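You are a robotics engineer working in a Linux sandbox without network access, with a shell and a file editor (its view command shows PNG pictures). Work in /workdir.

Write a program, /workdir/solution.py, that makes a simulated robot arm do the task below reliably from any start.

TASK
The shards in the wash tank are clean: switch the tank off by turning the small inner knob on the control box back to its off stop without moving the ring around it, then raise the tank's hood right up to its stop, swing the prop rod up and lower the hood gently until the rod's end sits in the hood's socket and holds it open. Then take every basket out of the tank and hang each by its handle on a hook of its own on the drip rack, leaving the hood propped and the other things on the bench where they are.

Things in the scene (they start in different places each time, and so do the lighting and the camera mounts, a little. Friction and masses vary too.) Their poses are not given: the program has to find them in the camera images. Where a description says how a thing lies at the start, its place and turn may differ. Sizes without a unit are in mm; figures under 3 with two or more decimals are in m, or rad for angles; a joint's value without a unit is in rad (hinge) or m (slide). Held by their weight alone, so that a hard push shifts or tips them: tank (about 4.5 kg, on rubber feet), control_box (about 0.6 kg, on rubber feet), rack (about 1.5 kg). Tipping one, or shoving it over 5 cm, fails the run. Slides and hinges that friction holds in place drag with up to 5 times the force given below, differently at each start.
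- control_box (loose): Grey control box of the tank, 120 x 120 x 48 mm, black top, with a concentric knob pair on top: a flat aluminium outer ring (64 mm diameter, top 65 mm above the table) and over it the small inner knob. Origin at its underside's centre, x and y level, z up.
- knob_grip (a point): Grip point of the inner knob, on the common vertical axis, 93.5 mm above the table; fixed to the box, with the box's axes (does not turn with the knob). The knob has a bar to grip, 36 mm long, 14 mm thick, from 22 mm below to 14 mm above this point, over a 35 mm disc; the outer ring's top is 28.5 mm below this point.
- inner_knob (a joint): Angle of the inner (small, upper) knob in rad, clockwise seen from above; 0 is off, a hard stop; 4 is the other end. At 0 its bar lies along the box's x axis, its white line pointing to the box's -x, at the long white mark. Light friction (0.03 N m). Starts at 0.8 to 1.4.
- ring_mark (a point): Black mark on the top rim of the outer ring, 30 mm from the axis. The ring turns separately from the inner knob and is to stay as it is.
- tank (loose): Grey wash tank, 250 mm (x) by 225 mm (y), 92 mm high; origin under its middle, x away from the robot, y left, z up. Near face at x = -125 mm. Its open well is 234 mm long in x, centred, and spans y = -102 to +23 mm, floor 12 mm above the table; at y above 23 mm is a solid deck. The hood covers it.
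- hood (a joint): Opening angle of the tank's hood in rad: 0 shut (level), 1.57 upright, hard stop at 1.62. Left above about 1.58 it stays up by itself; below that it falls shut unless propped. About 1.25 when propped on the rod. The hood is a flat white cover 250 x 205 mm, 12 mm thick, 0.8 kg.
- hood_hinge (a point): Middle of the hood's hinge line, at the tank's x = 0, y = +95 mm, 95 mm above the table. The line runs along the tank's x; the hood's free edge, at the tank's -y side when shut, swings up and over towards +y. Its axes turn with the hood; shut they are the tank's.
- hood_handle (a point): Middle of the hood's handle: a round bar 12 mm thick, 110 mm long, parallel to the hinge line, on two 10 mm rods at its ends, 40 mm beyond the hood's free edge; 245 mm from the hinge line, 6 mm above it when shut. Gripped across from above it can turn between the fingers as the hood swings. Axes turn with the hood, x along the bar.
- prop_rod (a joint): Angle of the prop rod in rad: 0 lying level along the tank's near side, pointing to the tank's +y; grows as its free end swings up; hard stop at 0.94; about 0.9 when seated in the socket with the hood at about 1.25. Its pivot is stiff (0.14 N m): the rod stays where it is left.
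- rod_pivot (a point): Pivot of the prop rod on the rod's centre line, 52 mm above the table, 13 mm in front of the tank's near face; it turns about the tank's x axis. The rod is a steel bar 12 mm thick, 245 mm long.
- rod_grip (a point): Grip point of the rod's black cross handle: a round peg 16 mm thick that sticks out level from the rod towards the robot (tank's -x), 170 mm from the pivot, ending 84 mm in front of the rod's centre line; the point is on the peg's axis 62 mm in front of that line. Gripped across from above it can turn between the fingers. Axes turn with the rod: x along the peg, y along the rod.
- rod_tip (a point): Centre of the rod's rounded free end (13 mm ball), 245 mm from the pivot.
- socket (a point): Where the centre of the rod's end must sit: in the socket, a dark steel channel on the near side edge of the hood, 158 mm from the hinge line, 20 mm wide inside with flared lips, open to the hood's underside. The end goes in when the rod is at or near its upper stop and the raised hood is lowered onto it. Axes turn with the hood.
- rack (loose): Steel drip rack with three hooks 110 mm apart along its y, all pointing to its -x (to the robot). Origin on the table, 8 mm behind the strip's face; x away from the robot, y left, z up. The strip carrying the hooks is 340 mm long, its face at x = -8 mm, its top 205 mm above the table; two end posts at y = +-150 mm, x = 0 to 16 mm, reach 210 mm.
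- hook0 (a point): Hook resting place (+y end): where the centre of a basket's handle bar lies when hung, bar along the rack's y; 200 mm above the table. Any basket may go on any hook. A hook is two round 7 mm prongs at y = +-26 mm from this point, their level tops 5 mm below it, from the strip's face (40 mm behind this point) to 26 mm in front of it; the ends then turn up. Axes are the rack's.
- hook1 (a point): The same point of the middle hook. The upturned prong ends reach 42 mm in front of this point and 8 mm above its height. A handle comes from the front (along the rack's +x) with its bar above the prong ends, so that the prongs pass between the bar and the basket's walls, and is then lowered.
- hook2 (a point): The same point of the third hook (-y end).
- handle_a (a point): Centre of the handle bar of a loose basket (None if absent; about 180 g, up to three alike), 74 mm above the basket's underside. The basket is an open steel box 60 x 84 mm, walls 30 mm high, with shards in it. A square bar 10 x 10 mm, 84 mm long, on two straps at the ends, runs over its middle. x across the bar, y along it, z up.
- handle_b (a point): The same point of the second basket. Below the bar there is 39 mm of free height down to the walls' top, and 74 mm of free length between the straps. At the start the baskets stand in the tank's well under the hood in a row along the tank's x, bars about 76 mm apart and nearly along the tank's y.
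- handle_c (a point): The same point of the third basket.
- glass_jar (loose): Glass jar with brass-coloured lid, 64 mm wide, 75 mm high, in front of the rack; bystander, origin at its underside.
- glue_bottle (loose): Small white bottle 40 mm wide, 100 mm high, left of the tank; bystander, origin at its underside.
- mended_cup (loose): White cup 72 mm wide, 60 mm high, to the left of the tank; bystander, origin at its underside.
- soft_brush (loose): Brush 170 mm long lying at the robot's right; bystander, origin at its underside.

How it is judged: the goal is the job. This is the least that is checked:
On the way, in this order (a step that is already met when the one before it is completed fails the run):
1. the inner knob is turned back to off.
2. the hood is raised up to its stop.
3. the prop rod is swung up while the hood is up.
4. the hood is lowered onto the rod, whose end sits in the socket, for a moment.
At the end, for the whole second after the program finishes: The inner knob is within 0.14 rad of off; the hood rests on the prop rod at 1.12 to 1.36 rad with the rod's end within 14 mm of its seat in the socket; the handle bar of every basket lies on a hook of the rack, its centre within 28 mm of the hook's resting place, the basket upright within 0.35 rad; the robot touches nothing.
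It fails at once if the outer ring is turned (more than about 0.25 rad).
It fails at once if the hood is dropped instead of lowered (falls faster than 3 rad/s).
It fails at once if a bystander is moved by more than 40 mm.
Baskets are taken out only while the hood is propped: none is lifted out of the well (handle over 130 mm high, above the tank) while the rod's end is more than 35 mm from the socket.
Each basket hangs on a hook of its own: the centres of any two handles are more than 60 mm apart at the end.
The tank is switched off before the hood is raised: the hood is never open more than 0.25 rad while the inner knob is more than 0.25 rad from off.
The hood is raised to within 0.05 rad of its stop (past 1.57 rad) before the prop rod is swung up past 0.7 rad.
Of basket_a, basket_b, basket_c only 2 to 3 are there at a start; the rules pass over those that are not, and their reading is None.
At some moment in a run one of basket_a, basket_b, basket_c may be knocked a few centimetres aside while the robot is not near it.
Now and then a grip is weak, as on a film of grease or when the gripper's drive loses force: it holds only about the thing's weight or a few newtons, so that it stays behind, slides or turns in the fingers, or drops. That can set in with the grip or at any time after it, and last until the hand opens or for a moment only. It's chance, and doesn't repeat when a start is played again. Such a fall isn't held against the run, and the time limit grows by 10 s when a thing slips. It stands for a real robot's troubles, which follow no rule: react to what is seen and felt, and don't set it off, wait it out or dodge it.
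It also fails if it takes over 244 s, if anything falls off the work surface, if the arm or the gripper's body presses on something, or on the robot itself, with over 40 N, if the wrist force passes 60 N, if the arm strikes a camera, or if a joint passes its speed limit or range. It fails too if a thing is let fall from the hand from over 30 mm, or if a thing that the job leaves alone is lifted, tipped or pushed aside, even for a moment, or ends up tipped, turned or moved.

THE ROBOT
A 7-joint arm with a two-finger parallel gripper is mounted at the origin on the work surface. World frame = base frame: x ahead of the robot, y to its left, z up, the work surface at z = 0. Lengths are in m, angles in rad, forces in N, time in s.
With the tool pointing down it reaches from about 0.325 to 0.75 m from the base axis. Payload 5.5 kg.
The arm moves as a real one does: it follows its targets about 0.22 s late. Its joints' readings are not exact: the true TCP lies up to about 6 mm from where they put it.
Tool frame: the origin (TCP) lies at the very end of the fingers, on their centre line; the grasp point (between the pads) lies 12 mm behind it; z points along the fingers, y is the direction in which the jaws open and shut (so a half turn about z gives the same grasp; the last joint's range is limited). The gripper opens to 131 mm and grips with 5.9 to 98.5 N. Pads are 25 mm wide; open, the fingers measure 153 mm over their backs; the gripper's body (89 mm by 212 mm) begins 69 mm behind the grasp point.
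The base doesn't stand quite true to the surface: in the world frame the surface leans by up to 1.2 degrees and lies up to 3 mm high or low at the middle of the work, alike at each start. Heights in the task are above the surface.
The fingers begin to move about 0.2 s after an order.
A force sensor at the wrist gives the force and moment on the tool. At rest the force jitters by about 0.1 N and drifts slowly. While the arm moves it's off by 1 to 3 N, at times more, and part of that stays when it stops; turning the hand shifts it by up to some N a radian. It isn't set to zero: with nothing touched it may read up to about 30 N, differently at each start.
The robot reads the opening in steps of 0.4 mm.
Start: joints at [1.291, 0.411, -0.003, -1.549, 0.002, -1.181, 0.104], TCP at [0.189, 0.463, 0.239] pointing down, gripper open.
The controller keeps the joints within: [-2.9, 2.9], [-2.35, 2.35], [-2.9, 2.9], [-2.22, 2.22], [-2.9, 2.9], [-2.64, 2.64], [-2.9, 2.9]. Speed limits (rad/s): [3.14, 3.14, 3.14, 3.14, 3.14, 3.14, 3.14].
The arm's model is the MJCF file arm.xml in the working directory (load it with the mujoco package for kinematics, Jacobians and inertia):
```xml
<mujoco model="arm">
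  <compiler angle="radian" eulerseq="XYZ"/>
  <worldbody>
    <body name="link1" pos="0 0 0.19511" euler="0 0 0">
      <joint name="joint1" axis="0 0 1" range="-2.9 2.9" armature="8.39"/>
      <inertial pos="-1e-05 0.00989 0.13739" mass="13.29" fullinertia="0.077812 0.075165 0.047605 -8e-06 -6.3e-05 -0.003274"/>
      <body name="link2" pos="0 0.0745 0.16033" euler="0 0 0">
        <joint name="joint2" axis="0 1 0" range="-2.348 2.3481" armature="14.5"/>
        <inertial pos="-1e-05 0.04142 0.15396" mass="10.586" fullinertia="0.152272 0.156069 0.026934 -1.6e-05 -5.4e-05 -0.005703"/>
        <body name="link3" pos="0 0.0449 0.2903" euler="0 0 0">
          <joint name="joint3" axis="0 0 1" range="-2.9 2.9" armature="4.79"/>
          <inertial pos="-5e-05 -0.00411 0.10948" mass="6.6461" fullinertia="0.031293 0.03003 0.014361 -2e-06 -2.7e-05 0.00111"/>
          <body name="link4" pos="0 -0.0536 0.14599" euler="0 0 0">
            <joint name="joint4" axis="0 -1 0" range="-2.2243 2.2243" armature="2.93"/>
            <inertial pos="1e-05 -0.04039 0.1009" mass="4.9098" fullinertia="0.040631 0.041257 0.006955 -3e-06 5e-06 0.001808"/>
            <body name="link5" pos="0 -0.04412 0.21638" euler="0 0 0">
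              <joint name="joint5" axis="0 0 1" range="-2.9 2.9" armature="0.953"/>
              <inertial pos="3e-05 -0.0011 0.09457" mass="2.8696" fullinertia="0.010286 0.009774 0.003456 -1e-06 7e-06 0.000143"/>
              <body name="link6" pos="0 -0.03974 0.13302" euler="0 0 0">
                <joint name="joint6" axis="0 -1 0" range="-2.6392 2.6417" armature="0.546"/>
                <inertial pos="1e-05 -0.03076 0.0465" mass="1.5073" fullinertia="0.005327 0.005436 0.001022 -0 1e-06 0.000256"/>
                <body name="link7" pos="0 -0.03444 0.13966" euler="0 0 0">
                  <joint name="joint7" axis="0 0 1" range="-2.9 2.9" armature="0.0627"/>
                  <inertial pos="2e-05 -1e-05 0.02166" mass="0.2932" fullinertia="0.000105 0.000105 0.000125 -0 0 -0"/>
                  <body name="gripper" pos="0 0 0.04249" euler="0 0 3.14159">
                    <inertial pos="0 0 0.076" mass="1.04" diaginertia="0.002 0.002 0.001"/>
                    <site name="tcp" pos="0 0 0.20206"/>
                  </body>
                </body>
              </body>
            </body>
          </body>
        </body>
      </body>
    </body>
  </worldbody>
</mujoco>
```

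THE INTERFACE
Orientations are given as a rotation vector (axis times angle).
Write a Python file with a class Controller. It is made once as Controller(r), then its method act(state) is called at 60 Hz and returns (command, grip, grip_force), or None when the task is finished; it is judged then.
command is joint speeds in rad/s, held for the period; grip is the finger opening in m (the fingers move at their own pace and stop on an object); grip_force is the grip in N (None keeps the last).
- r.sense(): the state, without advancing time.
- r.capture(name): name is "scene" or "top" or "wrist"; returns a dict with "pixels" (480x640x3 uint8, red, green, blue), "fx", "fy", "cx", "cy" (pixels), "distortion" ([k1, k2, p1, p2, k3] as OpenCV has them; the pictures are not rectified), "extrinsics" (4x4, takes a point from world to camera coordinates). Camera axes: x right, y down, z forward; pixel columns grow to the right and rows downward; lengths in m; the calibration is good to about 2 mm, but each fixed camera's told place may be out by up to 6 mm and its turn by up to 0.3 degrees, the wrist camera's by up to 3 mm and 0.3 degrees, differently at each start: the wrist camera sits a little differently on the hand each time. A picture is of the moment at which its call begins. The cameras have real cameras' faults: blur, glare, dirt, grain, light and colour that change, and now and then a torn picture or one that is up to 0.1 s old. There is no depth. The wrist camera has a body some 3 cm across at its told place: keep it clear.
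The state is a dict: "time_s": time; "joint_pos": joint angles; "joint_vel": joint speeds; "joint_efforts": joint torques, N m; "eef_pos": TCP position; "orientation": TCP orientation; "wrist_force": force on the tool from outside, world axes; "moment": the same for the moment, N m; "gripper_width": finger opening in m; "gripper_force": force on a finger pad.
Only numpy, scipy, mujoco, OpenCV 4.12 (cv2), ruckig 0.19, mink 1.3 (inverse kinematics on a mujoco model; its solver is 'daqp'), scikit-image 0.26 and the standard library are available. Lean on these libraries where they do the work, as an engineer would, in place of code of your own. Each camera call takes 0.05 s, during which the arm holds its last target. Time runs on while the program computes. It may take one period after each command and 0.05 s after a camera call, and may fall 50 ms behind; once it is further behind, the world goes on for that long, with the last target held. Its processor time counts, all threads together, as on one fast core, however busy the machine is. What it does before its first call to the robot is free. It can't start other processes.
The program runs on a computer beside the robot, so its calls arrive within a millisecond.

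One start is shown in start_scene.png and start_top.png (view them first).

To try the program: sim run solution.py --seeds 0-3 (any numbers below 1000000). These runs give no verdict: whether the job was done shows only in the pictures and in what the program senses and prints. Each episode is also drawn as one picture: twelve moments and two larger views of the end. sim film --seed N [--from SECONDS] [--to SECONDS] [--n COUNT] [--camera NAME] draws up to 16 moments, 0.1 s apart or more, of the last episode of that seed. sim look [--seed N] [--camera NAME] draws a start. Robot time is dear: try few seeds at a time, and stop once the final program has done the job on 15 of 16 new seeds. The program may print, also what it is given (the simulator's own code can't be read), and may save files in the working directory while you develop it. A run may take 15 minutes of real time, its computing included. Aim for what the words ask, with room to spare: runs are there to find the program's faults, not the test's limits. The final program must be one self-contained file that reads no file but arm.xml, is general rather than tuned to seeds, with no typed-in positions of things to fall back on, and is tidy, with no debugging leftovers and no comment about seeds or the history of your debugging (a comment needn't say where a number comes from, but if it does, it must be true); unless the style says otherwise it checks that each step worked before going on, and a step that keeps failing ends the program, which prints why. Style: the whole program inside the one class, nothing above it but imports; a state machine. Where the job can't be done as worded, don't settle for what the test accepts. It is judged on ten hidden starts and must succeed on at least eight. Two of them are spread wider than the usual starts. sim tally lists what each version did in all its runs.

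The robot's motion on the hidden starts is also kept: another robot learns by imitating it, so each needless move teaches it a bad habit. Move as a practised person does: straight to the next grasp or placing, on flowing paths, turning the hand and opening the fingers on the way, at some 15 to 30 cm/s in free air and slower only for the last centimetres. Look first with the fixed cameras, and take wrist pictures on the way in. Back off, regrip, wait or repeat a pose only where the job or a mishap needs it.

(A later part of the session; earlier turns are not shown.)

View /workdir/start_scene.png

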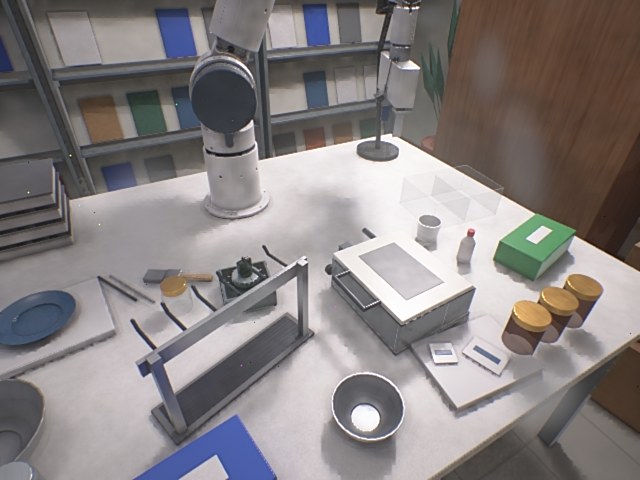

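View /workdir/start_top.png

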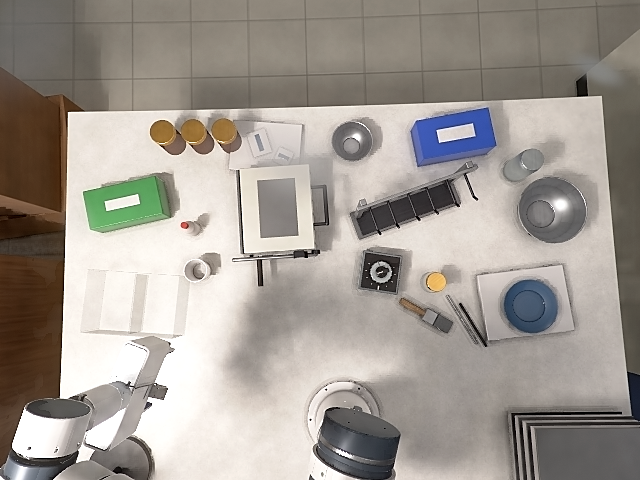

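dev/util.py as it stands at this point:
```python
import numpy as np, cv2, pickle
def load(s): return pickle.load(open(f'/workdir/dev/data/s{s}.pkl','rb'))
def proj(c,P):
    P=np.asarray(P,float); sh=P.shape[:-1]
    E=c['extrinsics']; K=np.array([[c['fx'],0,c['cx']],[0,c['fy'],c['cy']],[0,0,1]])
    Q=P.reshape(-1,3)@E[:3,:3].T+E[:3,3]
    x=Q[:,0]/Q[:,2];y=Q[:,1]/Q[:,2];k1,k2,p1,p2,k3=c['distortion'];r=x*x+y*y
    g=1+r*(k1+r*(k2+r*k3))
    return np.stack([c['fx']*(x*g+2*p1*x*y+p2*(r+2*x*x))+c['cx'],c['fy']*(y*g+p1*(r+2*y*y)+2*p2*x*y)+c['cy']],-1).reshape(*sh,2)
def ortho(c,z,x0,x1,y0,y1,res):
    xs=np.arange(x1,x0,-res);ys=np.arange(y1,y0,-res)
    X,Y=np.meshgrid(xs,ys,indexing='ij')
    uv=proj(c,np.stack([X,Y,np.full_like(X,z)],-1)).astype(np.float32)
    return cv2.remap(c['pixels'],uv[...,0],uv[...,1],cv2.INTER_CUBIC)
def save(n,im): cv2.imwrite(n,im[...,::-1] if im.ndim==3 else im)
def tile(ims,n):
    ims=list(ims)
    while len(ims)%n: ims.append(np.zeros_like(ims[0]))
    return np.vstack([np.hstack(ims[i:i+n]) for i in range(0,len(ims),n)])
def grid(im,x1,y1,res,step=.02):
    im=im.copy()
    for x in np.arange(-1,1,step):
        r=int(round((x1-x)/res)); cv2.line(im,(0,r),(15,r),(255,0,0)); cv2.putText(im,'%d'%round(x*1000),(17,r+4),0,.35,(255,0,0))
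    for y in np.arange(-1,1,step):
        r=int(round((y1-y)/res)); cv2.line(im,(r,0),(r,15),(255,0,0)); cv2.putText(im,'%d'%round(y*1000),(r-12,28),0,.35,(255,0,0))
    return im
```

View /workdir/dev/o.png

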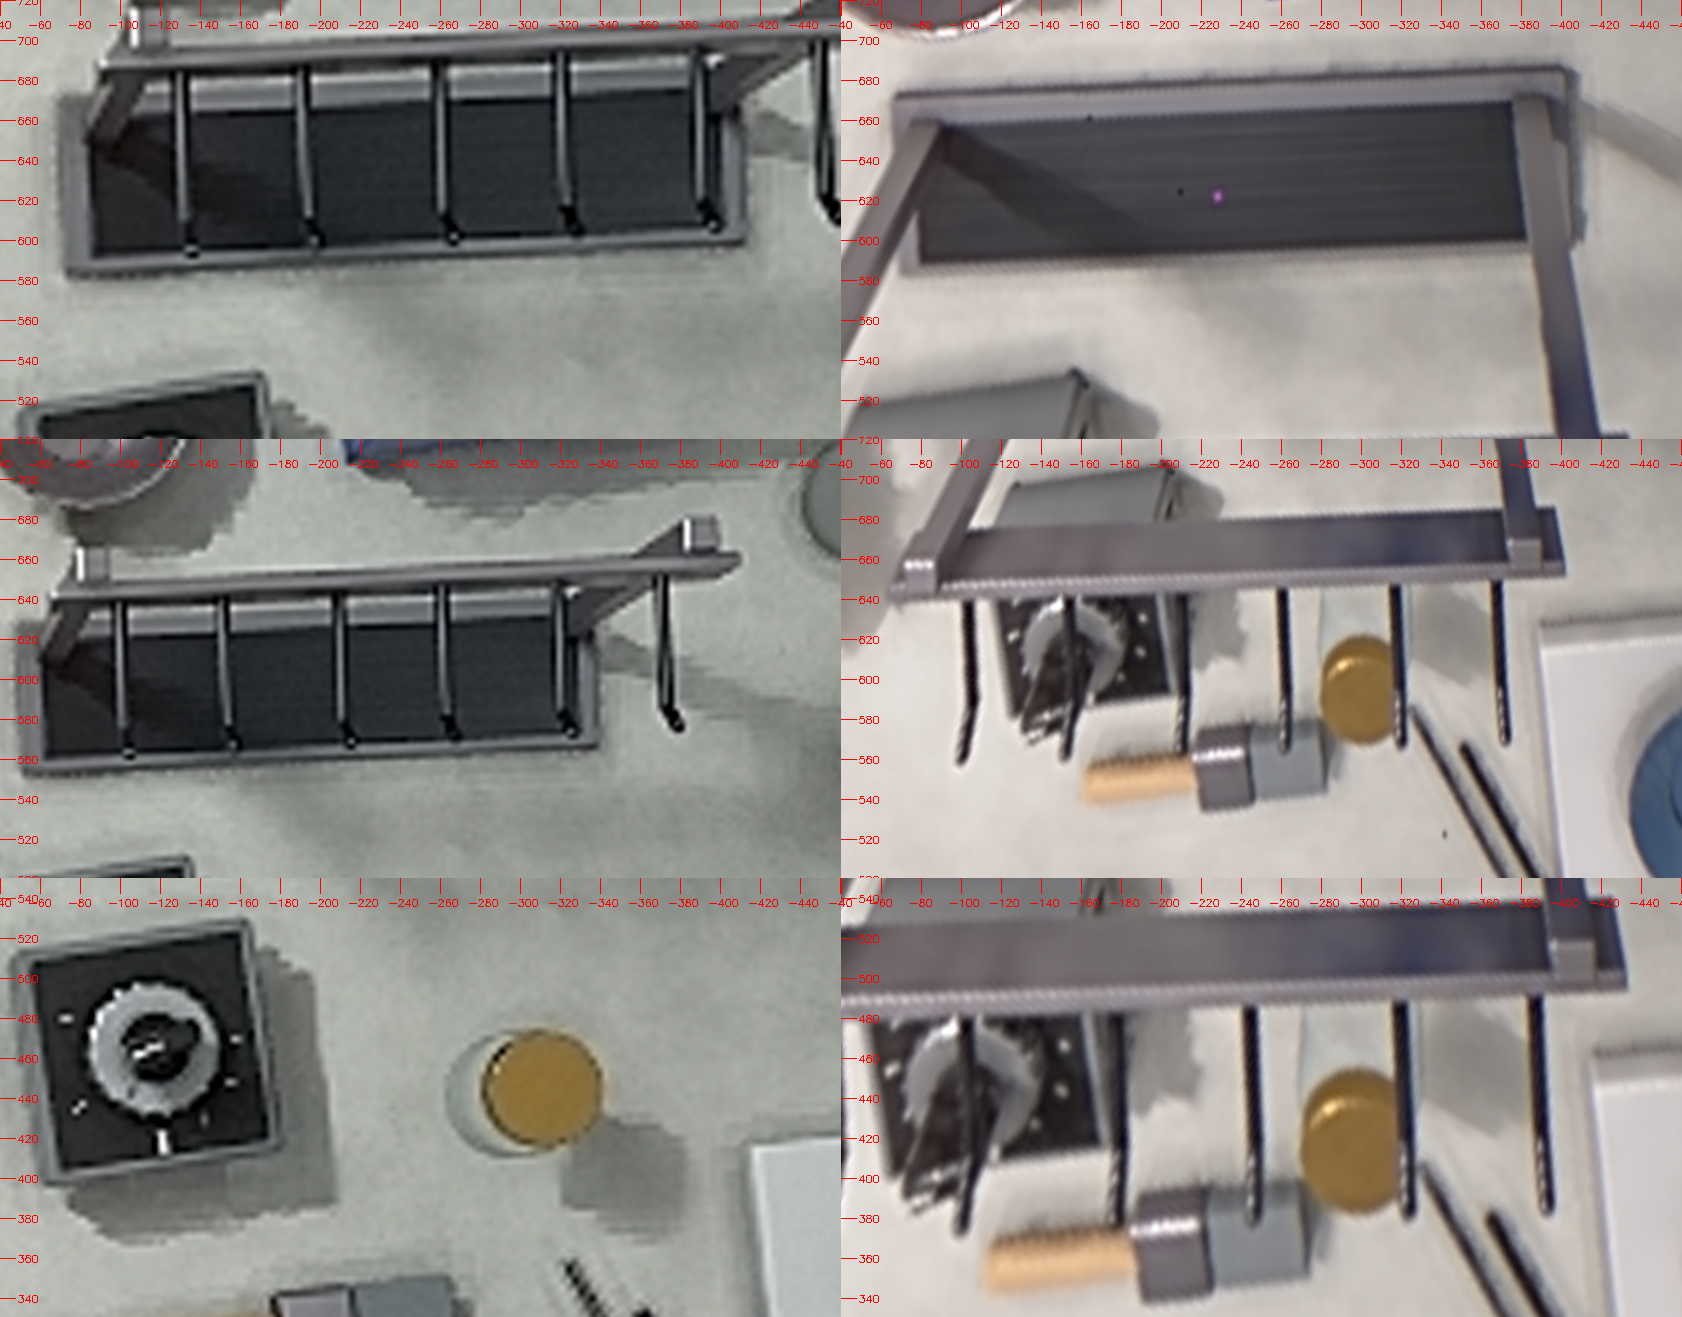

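```bash
cd /workdir/dev; cat > crude.py <<'E'
import numpy as np, cv2
from util import proj
def rect(x0,x1,y0,y1,z,sign):
    return [((x0,y0),(x0,y1),z,(-1,0),sign),((x1,y0),(x1,y1),z,(1,0),sign),((x0,y0),(x1,y0),z,(0,-1),sign),((x0,y1),(x1,y1),z,(0,1),sign)]
def circ(r,z,sign):
    a=np.linspace(0,2*np.pi,9)
    return [((r*np.cos(p),r*np.sin(p)),(r*np.cos(q),r*np.sin(q)),z,(np.cos((p+q)/2),np.sin((p+q)/2)),sign) for p,q in zip(a,a[1:])]
M={'tank':rect(-85,85,-65,45,107,1)+rect(-125,125,-110,95,107,-1)+rect(-55,55,-156,-144,107,1)[2:]+rect(-222,-146,55,71,52,1)[2:],
 'box':rect(-54,54,-54,54,48,1)+circ(33,65,-1)+circ(18,65,1),
 'rack':rect(-55,15,-160,160,8,1)+rect(-62,28,-170,170,8,1)[:1]+sum([rect(-74,-10,y-3.5,y+3.5,195,0)[2:] for y in(-136,-84,-26,26,84,136)],[])+rect(-8,0,-170,170,195,0)[:2]}
def search(c,name,res=.003):
    g=cv2.GaussianBlur(c['pixels'].mean(2).astype(np.float32),(0,0),.7)
    xs=np.arange(0,1.1,res);ys=np.arange(-.8,.8,res)
    X,Y=np.meshgrid(xs,ys,indexing='ij');G={}
    for z in {e[2] for e in M[name]}:
        uv=proj(c,np.stack([X,Y,np.full_like(X,z/1000)],-1)).astype(np.float32)
        o=cv2.remap(g,uv[...,0],uv[...,1],cv2.INTER_LINEAR)
        gx,gy=np.gradient(o);m=np.hypot(gx,gy)+5
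        G[z]=gx/m,gy/m
    p=int(.25/res);h,w=len(xs)-2*p,len(ys)-2*p;best=(-1,)
    for yaw in np.radians(np.arange(-45,46,2.5)):
        R=np.array([[np.cos(yaw),-np.sin(yaw)],[np.sin(yaw),np.cos(yaw)]]);S=0;N=0
        for a,b,z,n,sg in M[name]:
            n=R@n;k=max(1,int(np.linalg.norm(np.subtract(a,b))/20))
            D=G[z][0]*np.float32(n[0])+G[z][1]*np.float32(n[1]);A=0
            for t in (np.arange(k)+.5)/k:
                i,j=np.round(R@(np.add(a,t*np.subtract(b,a)))/1000/res).astype(int)+p
                A=A+D[i:i+h,j:j+w]
            S=S+(A*sg if sg else np.abs(A));N+=k
        i,j=np.unravel_index(S.argmax(),S.shape)
        best=max(best,(S[i,j]/N,xs[i+p],ys[j+p],yaw))
    return np.array(best)
if __name__=='__main__':
    from util import *
    import pickle
    np.set_printoptions(precision=3,suppress=True,linewidth=200);out={}
    for s in range(24):
        c=load(s)['top'][2];r={n:search(c,n) for n in M};out[s]=r
        t=r['tank'];R=np.array([[np.cos(t[3]),-np.sin(t[3])],[np.sin(t[3]),np.cos(t[3])]])
        print(s,*r.values(),np.array([np.linalg.norm(t[1:3]+R@v) for v in[(-.2,.063),(-.2,-.005),(0,.113),(.076,-.04)]]))
    pickle.dump(out,open('data/crude.pkl','wb'))
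E
time python crude.py
```

```text
0 [0.774 0.594 0.298 0.087] [ 0.805  0.462  0.013 -0.349] [ 0.498  0.621 -0.236  0.305] [0.519 0.482 0.714 0.723]
1 [0.872 0.612 0.241 0.131] [ 0.817  0.435 -0.14   0.087] [ 0.534  0.675 -0.182  0.131] [0.491 0.465 0.694 0.724]
2 [0.758 0.522 0.301 0.349] [ 0.805  0.474 -0.032  0.087] [ 0.587  0.627 -0.209 -0.393] [0.428 0.406 0.632 0.673]
3 [0.788 0.585 0.223 0.175] [ 0.802  0.465 -0.113  0.131] [ 0.626  0.651 -0.236  0.044] [0.453 0.43  0.657 0.695]
4 [ 0.793  0.624  0.196 -0.087] [ 0.848  0.441 -0.11   0.   ] [ 0.613  0.609 -0.245 -0.349] [0.511 0.473 0.705 0.712]
5 [0.853 0.615 0.199 0.087] [ 0.821  0.426 -0.122  0.436] [ 0.582  0.606 -0.281 -0.044] [0.478 0.452 0.681 0.714]
6 [ 0.745  0.603  0.16  -0.044] [ 0.823  0.426 -0.164  0.393] [ 0.617  0.597 -0.275 -0.305] [0.467 0.435 0.666 0.687]
7 [0.856 0.6   0.256 0.087] [ 0.8    0.48  -0.107 -0.087] [ 0.531  0.651 -0.227  0.218] [0.497 0.464 0.696 0.715]
8 [0.773 0.612 0.127 0.044] [ 0.768  0.417 -0.218 -0.218] [ 0.62   0.645 -0.248  0.044] [0.448 0.428 0.653 0.696]
9 [0.73  0.549 0.259 0.218] [ 0.87   0.435 -0.047  0.567] [ 0.656  0.603 -0.266 -0.131] [0.439 0.413 0.642 0.675]
10 [0.838 0.624 0.223 0.   ] [ 0.842  0.447 -0.146  0.393] [ 0.552  0.636 -0.143  0.48 ] [0.511 0.477 0.709 0.724]
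11 [0.685 0.57  0.154 0.   ] [ 0.796  0.453 -0.164  0.175] [ 0.576  0.618 -0.344 -0.262] [0.429 0.399 0.629 0.656]
12 [0.813 0.627 0.232 0.087] [ 0.841  0.435 -0.113  0.087] [ 0.58   0.609 -0.203 -0.044] [0.505 0.477 0.707 0.734]
13 [0.784 0.588 0.16  0.044] [ 0.797  0.417 -0.11   0.   ] [ 0.578  0.627 -0.332 -0.436] [0.441 0.415 0.644 0.677]
14 [0.785 0.624 0.19  0.087] [ 0.852  0.432 -0.104 -0.436] [ 0.587  0.612 -0.302 -0.218] [0.481 0.457 0.685 0.72 ]
15 [0.813 0.612 0.226 0.087] [ 0.801  0.45  -0.113 -0.305] [ 0.558  0.597 -0.239 -0.131] [0.489 0.461 0.691 0.718]
16 [0.85  0.576 0.247 0.393] [ 0.835  0.519 -0.089  0.611] [ 0.546  0.621 -0.344 -0.262] [0.433 0.427 0.638 0.703]
17 [ 0.858  0.618  0.175 -0.044] [ 0.826  0.435 -0.143  0.044] [ 0.612  0.63  -0.218  0.218] [0.488 0.455 0.686 0.705]
18 [0.805 0.615 0.187 0.131] [ 0.843  0.438 -0.119  0.087] [ 0.651  0.624 -0.155  0.   ] [0.466 0.446 0.671 0.713]
19 [0.789 0.507 0.334 0.305] [ 0.834  0.456 -0.023  0.349] [ 0.496  0.624 -0.305 -0.087] [0.447 0.416 0.647 0.672]
20 [0.84  0.597 0.169 0.175] [ 0.834  0.483 -0.164 -0.087] [ 0.535  0.624 -0.26  -0.131] [0.436 0.421 0.642 0.694]
21 [0.81  0.54  0.271 0.305] [ 0.806  0.498 -0.077  0.567] [ 0.541  0.663 -0.197 -0.218] [0.427 0.407 0.632 0.675]
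22 [0.774 0.597 0.151 0.   ] [ 0.775  0.414 -0.212  0.087] [ 0.61   0.657 -0.203 -0.131] [0.451 0.423 0.653 0.682]
23 [0.786 0.555 0.193 0.044] [ 0.774  0.426 -0.152  0.   ] [ 0.678  0.603 -0.227 -0.305] [0.431 0.398 0.629 0.652]

real	0m11.406s
user	0m35.456s
sys	0m1.018s
```

```bash
cd /workdir; cat > dev/explore.py <<'E'
import sys; sys.path.insert(0,'/workdir/dev')
import numpy as np, pickle, time, mujoco, mink
from scipy.spatial.transform import Rotation as Rot
import crude
class Controller:
    def __init__(s, r):
        s.r=r; s.m=mujoco.MjModel.from_xml_path('arm.xml'); s.cfg=mink.Configuration(s.m)
        s.task=mink.FrameTask('tcp','site',1.,.3,lm_damping=0.); s.post=mink.PostureTask(s.m,[0,0,.01,0,0,0,0])
        s.post.set_target(np.zeros(7)); s.lim=[mink.ConfigurationLimit(s.m)]
        s.log=[]; s.pics=[]; s.g=s.run(); s.open=.131
    def act(s,st):
        s.st=st
        try: v=next(s.g)
        except StopIteration:
            pickle.dump((s.log,s.pics),open('/workdir/dev/data/ex.pkl','wb')); return None
        s.log.append((st,v,s.q.copy(),s.open)); return v,s.open,20
    def R(s,p): return (Rot.from_euler('ZY',p[3:5])*Rot.from_euler('x',np.pi))
    def step(s,p):
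        s.task.set_target(mink.SE3.from_rotation_and_translation(mink.SO3.from_matrix(s.R(p).as_matrix()),p[:3]))
        s.cfg.update(s.q)
        v=mink.solve_ik(s.cfg,[s.task,s.post],1/60,'daqp',1e-6,limits=s.lim)
        v=v/max(1,np.abs(v).max()/2.5); s.q=s.q+v/60; s.p=p; return v
    def cap(s,n,tag):
        t=s.r.sense(); c=s.r.capture(n); s.pics.append((tag,n,t,c)); return c
    def move(s,p,T,shots=0):
        p0=s.p.copy();p=np.array(p,float);t0=s.st['time_s'];last=t0
        while True:
            u=min(1,(s.st['time_s']-t0)/T)
            yield s.step(p0+(p-p0)*(10*u**3-15*u**4+6*u**5))
            if u>=1: break
            if shots and s.st['time_s']-last>shots:
                s.cap('wrist','mv'); s.st=s.r.sense(); last=s.st['time_s']
    def look(s,tag):
        yield from s.move(s.p,.6)
        for n in['wrist','top','scene']: s.cap(n,tag)
        s.st=s.r.sense()
    def run(s):
        s.q=s.st['joint_pos'].copy(); x=Rot.from_rotvec(s.st['orientation']).as_matrix()[:,0]
        s.p=np.r_[s.st['eef_pos'],np.arctan2(x[1],x[0]),0]
        c=s.cap('top','start'); t=time.process_time(); o={n:crude.search(c,n,.005)[1:] for n in crude.M}; print(o,time.process_time()-t)
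        s.st=s.r.sense(); print(s.st['time_s'])
        def at(n,x,y,z,yaw=0,pitch=0):
            a=o[n][2]; return [o[n][0]+np.cos(a)*x-np.sin(a)*y,o[n][1]+np.sin(a)*x+np.cos(a)*y,z,a+yaw,pitch]
        yield from s.move(at('tank',-.2,.06,.2),2); yield from s.look('peg')
        s.open=.04
        yield from s.move(at('tank',-.2,-.09,.13),1.2,.2); yield from s.look('pivot')
        yield from s.move(at('tank',-.15,-.09,.22),.7)
        yield from s.move(at('tank',0,-.15,.2,0,-.3),1.2); yield from s.look('handle')
        s.open=0
        yield from s.move(at('box',0,0,.26),1.2)
        yield from s.move(at('box',0,0,.14),1.,.15); yield from s.look('box')
        s.open=.06
        yield from s.move(at('box',0,0,.14,-1.1),1.); yield from s.look('box2')
        yield from s.move(at('box',0,0,.28,-1.1),1.)
        yield from s.move(at('rack',-.13,0,.24,-np.pi/2),1.); yield from s.look('rack')
E
sim run dev/explore.py --seeds 3; ls pics
```

```text
seed 3: ran (16.72 s, 0.19 s of it while the program computed)
  peaks (forces smoothed over 0.04 s; joint_speed as a share of its limit): {'wrist_N': 1.89, 'joint_speed': 0.59}
  printed:
    {'tank': array([0.585     , 0.22      , 0.17453293]), 'box': array([ 0.465     , -0.115     ,  0.17453293]), 'rack': array([ 0.65      , -0.24      ,  0.04363323])} 0.21597720600000003
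    0.2417
seed 3 drawn, picture: /workdir/pics/film_25_3.png
1 run
film_25_3.png
look_1.png
look_2.png
look_3.png
look_4.png
look_5.png
look_6.png
```

```bash
cd /workdir/dev; python - <<'E'
from util import *
log,pics=pickle.load(open('data/ex.pkl','rb'))
save('o.png',tile([c['pixels'] for t,n,s,c in pics if n=='wrist' and t!='mv'],3))
save('o2.png',tile([cv2.resize(c['pixels'][40:360,120:520],None,fx=1.5,fy=1.5,interpolation=cv2.INTER_CUBIC) for t,n,s,c in pics if n=='scene' and t!='mv'],3))
save('o3.png',tile([c['pixels'] for t,n,s,c in pics if t=='mv'][:9],3))
np.set_printoptions(precision=4,suppress=True,linewidth=200)
T=np.array([l[0]['time_s'] for l in log]);Q=np.array([l[0]['joint_pos'] for l in log]);C=np.array([l[2] for l in log])
for i in range(0,len(T),12): print('%.2f'%T[i],(C[i]-Q[i]),log[i][0]['wrist_force'].round(1),log[i][0]['moment'].round(2),round(log[i][0]['gripper_width'],4),log[i][3])
E
```

View /workdir/dev/o.png

View /workdir/dev/o2.png

View /workdir/dev/o3.png

```text
0.00 [-0.0001 -0.0064  0.002  -0.01   -0.0027  0.0105  0.0028] [2.4 0.  0.3] [-0.   -0.04 -0.02] 0.131 0.131
0.44 [-0.0042 -0.0069  0.0021 -0.0137 -0.0027  0.0081  0.0071] [ 2.9  0.8 -0. ] [ 0.06 -0.07 -0.01] 0.131 0.131
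0.64 [-0.0261 -0.0076  0.0019 -0.0255 -0.0005  0.0125  0.0247] [2.5 0.5 0.9] [ 0.01  0.   -0.01] 0.131 0.131
0.84 [-0.0562 -0.0165  0.0019 -0.0466  0.0006  0.0234  0.0516] [ 2.   2.2 -0.7] [ 0.03 -0.   -0.03] 0.131 0.131
1.04 [-0.0892 -0.0205  0.002  -0.0592  0.001   0.0315  0.0737] [ 1.8  1.5 -1.3] [ 0.02 -0.02 -0.02] 0.131 0.131
1.24 [-0.1165 -0.0146  0.0022 -0.0552  0.0011  0.0329  0.083 ] [2.9 0.7 2.2] [ 0.01 -0.02 -0.01] 0.131 0.131
1.44 [-0.1268 -0.0013  0.0024 -0.0373  0.0011  0.0279  0.0791] [4.5 0.  1.5] [-0.01 -0.04 -0.01] 0.131 0.131
1.64 [-0.114   0.0116  0.0025 -0.0161  0.0012  0.0195  0.0661] [ 1.8 -0.7  0.8] [-0.05 -0.07 -0.01] 0.131 0.131
1.84 [-0.0818  0.0203  0.0026 -0.0019  0.0012  0.011   0.0468] [ 3.2 -3.7  0.5] [-0.06 -0.07 -0.02] 0.131 0.131
2.04 [-0.0417  0.0227  0.0027  0.0024  0.0012  0.0048  0.025 ] [ 1.5 -1.4  0.8] [-0.07 -0.06 -0.02] 0.131 0.131
2.24 [-0.0117  0.0126  0.0026  0.0029  0.0012  0.0013  0.0075] [ 3.2 -0.7  0.5] [-0.06 -0.07 -0.01] 0.131 0.131
2.44 [-0.0027  0.0081  0.0013  0.0029  0.0012  0.0002  0.0012] [ 2.5 -1.2  0.4] [-0.03 -0.06 -0.  ] 0.131 0.131
2.64 [-0.0011  0.0072  0.0012  0.0013  0.0011  0.0001  0.0002] [ 3.  -0.5  0.1] [-0.03 -0.04 -0.  ] 0.131 0.131
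2.84 [-0.0004  0.0069  0.0012  0.0004  0.0011  0.0001  0.    ] [ 2.4 -0.7  0.2] [-0.03 -0.05 -0.01] 0.131 0.131
3.19 [-0.0046  0.0062  0.0012 -0.0046  0.0018  0.0041 -0.0047] [ 2.5 -0.7  0.1] [-0.04 -0.03  0.  ] 0.131 0.04
3.44 [-0.0531  0.0033  0.0006 -0.0512  0.0018  0.0416 -0.0529] [1.6 1.  1.5] [ 0.12 -0.05 -0.  ] 0.0942 0.04
3.69 [-0.1068  0.0115  0.0004 -0.0724  0.0017  0.0777 -0.1059] [2.9 1.9 1.3] [ 0.16  0.01 -0.01] 0.0429 0.04
3.94 [-0.1013  0.0291  0.0007 -0.049   0.0018  0.0671 -0.1025] [2.2 2.  1.6] [ 0.09 -0.02 -0.01] 0.0398 0.04
4.19 [-0.0361  0.0184  0.0012 -0.0154  0.002   0.0246 -0.0407] [ 3.4 -0.  -0.7] [-0.04 -0.04 -0.  ] 0.0398 0.04
4.44 [-0.004   0.0085  0.0012 -0.0024  0.002   0.003  -0.0053] [ 2.3 -0.9  0.4] [-0.06 -0.04 -0.01] 0.0398 0.04
4.64 [-0.0017  0.0074  0.0011 -0.0008  0.002   0.0005 -0.0008] [ 2.2 -0.5  0.4] [-0.03 -0.05 -0.  ] 0.0398 0.04
4.84 [-0.0007  0.0069  0.0011 -0.0004  0.002   0.     -0.0001] [ 2.4 -0.4  0.2] [-0.01 -0.05 -0.02] 0.0398 0.04
5.19 [-0.0003  0.0058  0.0011  0.0033  0.002  -0.0045 -0.0003] [ 2.6 -0.5  0.5] [-0.03 -0.04 -0.  ] 0.0398 0.04
5.39 [-0.0064 -0.0114  0.0012  0.0811  0.0018 -0.0938 -0.0062] [ 1.5 -0.8 -0.5] [-0.05  0.06  0.  ] 0.0398 0.04
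5.59 [-0.0102 -0.0143  0.0012  0.1457  0.0018 -0.1553 -0.0101] [ 2.5 -0.8 -0.8] [-0.05 -0.03 -0.01] 0.0398 0.04
5.79 [-0.0046 -0.0019  0.0012  0.0777  0.0019 -0.0795 -0.005 ] [ 2.9 -0.7  0.1] [-0.01 -0.11  0.  ] 0.0398 0.04
5.99 [-0.0035  0.0023  0.0011  0.0181  0.0006 -0.0097 -0.0034] [ 2.2 -0.3  0.5] [-0.03 -0.08 -0.01] 0.0398 0.04
6.19 [-0.0202  0.0181  0.001   0.0114 -0.0068  0.0481 -0.0162] [ 2.1 -0.9  0.7] [-0.04  0.05 -0.  ] 0.0398 0.04
6.39 [-0.0386  0.0421  0.0012  0.0153 -0.0104  0.0989 -0.0324] [ 2.9  0.4 -0.1] [-0.04  0.03 -0.01] 0.0398 0.04
6.59 [-0.0428  0.0509  0.0011  0.0194 -0.0051  0.1199 -0.0395] [ 2.8 -0.1  2.2] [-0.05  0.12  0.  ] 0.0398 0.04
6.79 [-0.0299  0.0437  0.001   0.0165  0.0012  0.0918 -0.0315] [ 3.9 -0.4 -1.2] [-0.1   0.2  -0.02] 0.0398 0.04
6.99 [-0.0101  0.0232  0.001   0.0072  0.0028  0.037  -0.0129] [ 4.6 -0.9 -0.7] [-0.1   0.26 -0.03] 0.0398 0.04
7.19 [-0.0015  0.0106  0.0009  0.0015  0.0028  0.0076 -0.0024] [ 2.6 -0.9  0.2] [-0.11  0.31 -0.01] 0.0398 0.04
7.39 [-0.0007  0.008   0.0009  0.0002  0.0028  0.0015 -0.0004] [ 2.5 -0.8  0.4] [-0.09  0.32 -0.01] 0.0398 0.04
7.59 [-0.0002  0.0071  0.0009 -0.0001  0.0028  0.0004 -0.    ] [ 2.4 -0.9  0.3] [-0.1   0.32 -0.01] 0.0398 0.04
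7.94 [-0.0036  0.0042  0.0009 -0.0003  0.0034 -0.0057 -0.0048] [ 2.3 -0.8  0.5] [-0.09  0.33 -0.01] 0.0398 0
8.14 [-0.0381 -0.021   0.0006 -0.0012  0.0168 -0.0619 -0.0464] [ 3.1 -0.2  1.1] [-0.02  0.23  0.01] 0.0184 0
8.34 [-0.0882 -0.044   0.0005  0.0052  0.0209 -0.1318 -0.0967] [ 3.3 -1.   1.2] [-0.02  0.21  0.01] 0.0004 0
8.54 [-0.1143 -0.0379  0.0009  0.0194  0.0039 -0.1612 -0.1131] [ 3.9 -0.6 -0.2] [-0.04  0.16 -0.01] 0.0004 0
8.74 [-0.0925 -0.0166  0.0013  0.0238 -0.0121 -0.1253 -0.088 ] [ 2.5 -0.7 -0.3] [-0.1   0.11 -0.  ] 0.0004 0
8.94 [-0.039  -0.002   0.0016  0.0125 -0.0129 -0.0555 -0.0392] [ 3.4 -2.2  0.4] [-0.13  0.05 -0.01] 0.0004 0
9.14 [-0.0063  0.0049  0.0014 -0.0004 -0.0037 -0.0078 -0.008 ] [ 2.9 -1.5  0.3] [-0.07 -0.   -0.01] 0.0004 0
9.44 [-0.0016  0.0429  0.0013 -0.0618  0.0005  0.0873 -0.0004] [ 2.2 -0.8  1.9] [-0.05 -0.07 -0.01] 0.0004 0
9.69 [-0.0007  0.0669  0.001  -0.0712  0.0006  0.125   0.    ] [ 2.9 -2.   0.7] [-0.03 -0.07  0.01] 0.0004 0
9.94 [-0.0006  0.0429  0.0009 -0.0332  0.0006  0.0663  0.0001] [ 2.2 -1.5  0.4] [-0.03 -0.01 -0.02] 0.0004 0
10.19 [-0.0006  0.0129  0.0007 -0.0058  0.0007  0.0101  0.0001] [ 2.7 -0.3 -0.1] [-0.02 -0.04 -0.  ] 0.0004 0
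10.39 [ 0.      0.0088  0.0008 -0.0018  0.0014  0.0019  0.0001] [ 2.5 -0.4  0.2] [-0.02 -0.03  0.  ] 0.0004 0
10.59 [ 0.0001  0.0075  0.0009 -0.0007  0.0014  0.0004  0.0001] [ 2.4 -0.6  0.2] [-0.04 -0.05 -0.01] 0.0004 0
10.94 [ 0.0001  0.0068  0.0008 -0.0003  0.0014  0.0001  0.0146] [ 2.7 -0.9  0.3] [-0.02 -0.04 -0.01] 0.0004 0.06
11.14 [ 0.0002  0.0068  0.0007 -0.0001  0.0015 -0.      0.1785] [ 2.9 -0.7 -0.4] [-0.03 -0.05 -0.  ] 0.0184 0.06
11.34 [ 0.0002  0.0068  0.0006 -0.0001  0.0016 -0.      0.3818] [ 2.4 -1.1  0.5] [-0.04 -0.07  0.  ] 0.0575 0.06
11.54 [ 0.0002  0.0067  0.0007 -0.0001  0.0015  0.      0.4035] [ 1.9 -0.5  0.9] [-0.04 -0.04 -0.  ] 0.0601 0.06
11.74 [ 0.0001  0.0067  0.0008 -0.0002  0.0015  0.      0.218 ] [ 2.8 -0.1 -0.6] [-0.05 -0.04 -0.01] 0.0601 0.06
11.94 [ 0.0001  0.0067  0.0008 -0.0002  0.0015  0.      0.051 ] [ 2.6 -0.4  0.2] [-0.04 -0.04  0.  ] 0.0601 0.06
12.14 [ 0.0001  0.0067  0.0008 -0.0003  0.0015  0.      0.009 ] [ 2.4 -1.1  0.5] [-0.04 -0.04  0.02] 0.0601 0.06
12.34 [ 0.0001  0.0067  0.0009 -0.0002  0.0014  0.      0.0016] [ 2.1 -1.4  0.2] [-0.05 -0.03  0.01] 0.0601 0.06
12.69 [ 0.0001  0.0056  0.0008  0.0006  0.0014 -0.0018  0.0001] [ 2.2 -1.   0.3] [-0.04 -0.04  0.02] 0.0601 0.06
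12.89 [ 0.0001 -0.0212  0.0008  0.0233  0.0015 -0.0506  0.    ] [ 3.6 -1.5 -0.2] [-0.06 -0.12  0.01] 0.0601 0.06
13.09 [ 0.0001 -0.0561  0.0008  0.067   0.0014 -0.1206  0.    ] [ 2.  -0.8 -0. ] [-0.04 -0.09  0.01] 0.0601 0.06
13.29 [ 0.     -0.0509  0.001   0.0913  0.0013 -0.1422  0.    ] [ 0.5 -3.2  0.2] [-0.04 -0.05  0.01] 0.0601 0.06
13.49 [ 0.0001 -0.0221  0.0012  0.0624  0.0013 -0.0879  0.    ] [ 4.1 -0.3  0.5] [-0.04 -0.04  0.01] 0.0601 0.06
13.69 [-0.0007 -0.      0.0013  0.0181  0.0013 -0.0228  0.0009] [ 1.4 -1.5  1. ] [-0.04 -0.05  0.03] 0.0601 0.06
13.89 [-0.0288  0.0299  0.001   0.0263  0.0011 -0.0016  0.0389] [ 1.8 -1.4 -0.1] [ 0.   -0.03  0.01] 0.0601 0.06
14.09 [-0.0743  0.0852  0.0009  0.0707  0.0012  0.0013  0.113 ] [-0.2  0.   0.8] [0.05 0.   0.03] 0.0601 0.06
14.29 [-0.0811  0.1051  0.0009  0.1037  0.0012 -0.009   0.148 ] [2.7 0.5 0.2] [-0.01 -0.01  0.01] 0.0601 0.06
14.49 [-0.0459  0.0718  0.0008  0.076   0.0013 -0.0125  0.1003] [ 3.2 -1.  -0.3] [-0.1  -0.04  0.02] 0.0601 0.06
14.69 [-0.0086  0.0226  0.0016  0.0208  0.0013 -0.0044  0.0275] [ 1.7 -2.2 -0.6] [-0.12 -0.05  0.01] 0.0601 0.06
14.89 [-0.0016  0.0103  0.0014  0.0036  0.0012 -0.0008  0.0046] [ 1.7 -1.2  0.5] [-0.05 -0.04  0.01] 0.0601 0.06
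15.09 [-0.0011  0.0082  0.0013  0.0007  0.0012 -0.0001  0.0006] [ 1.8 -1.3  0.2] [-0.05 -0.02  0.02] 0.0601 0.06
```

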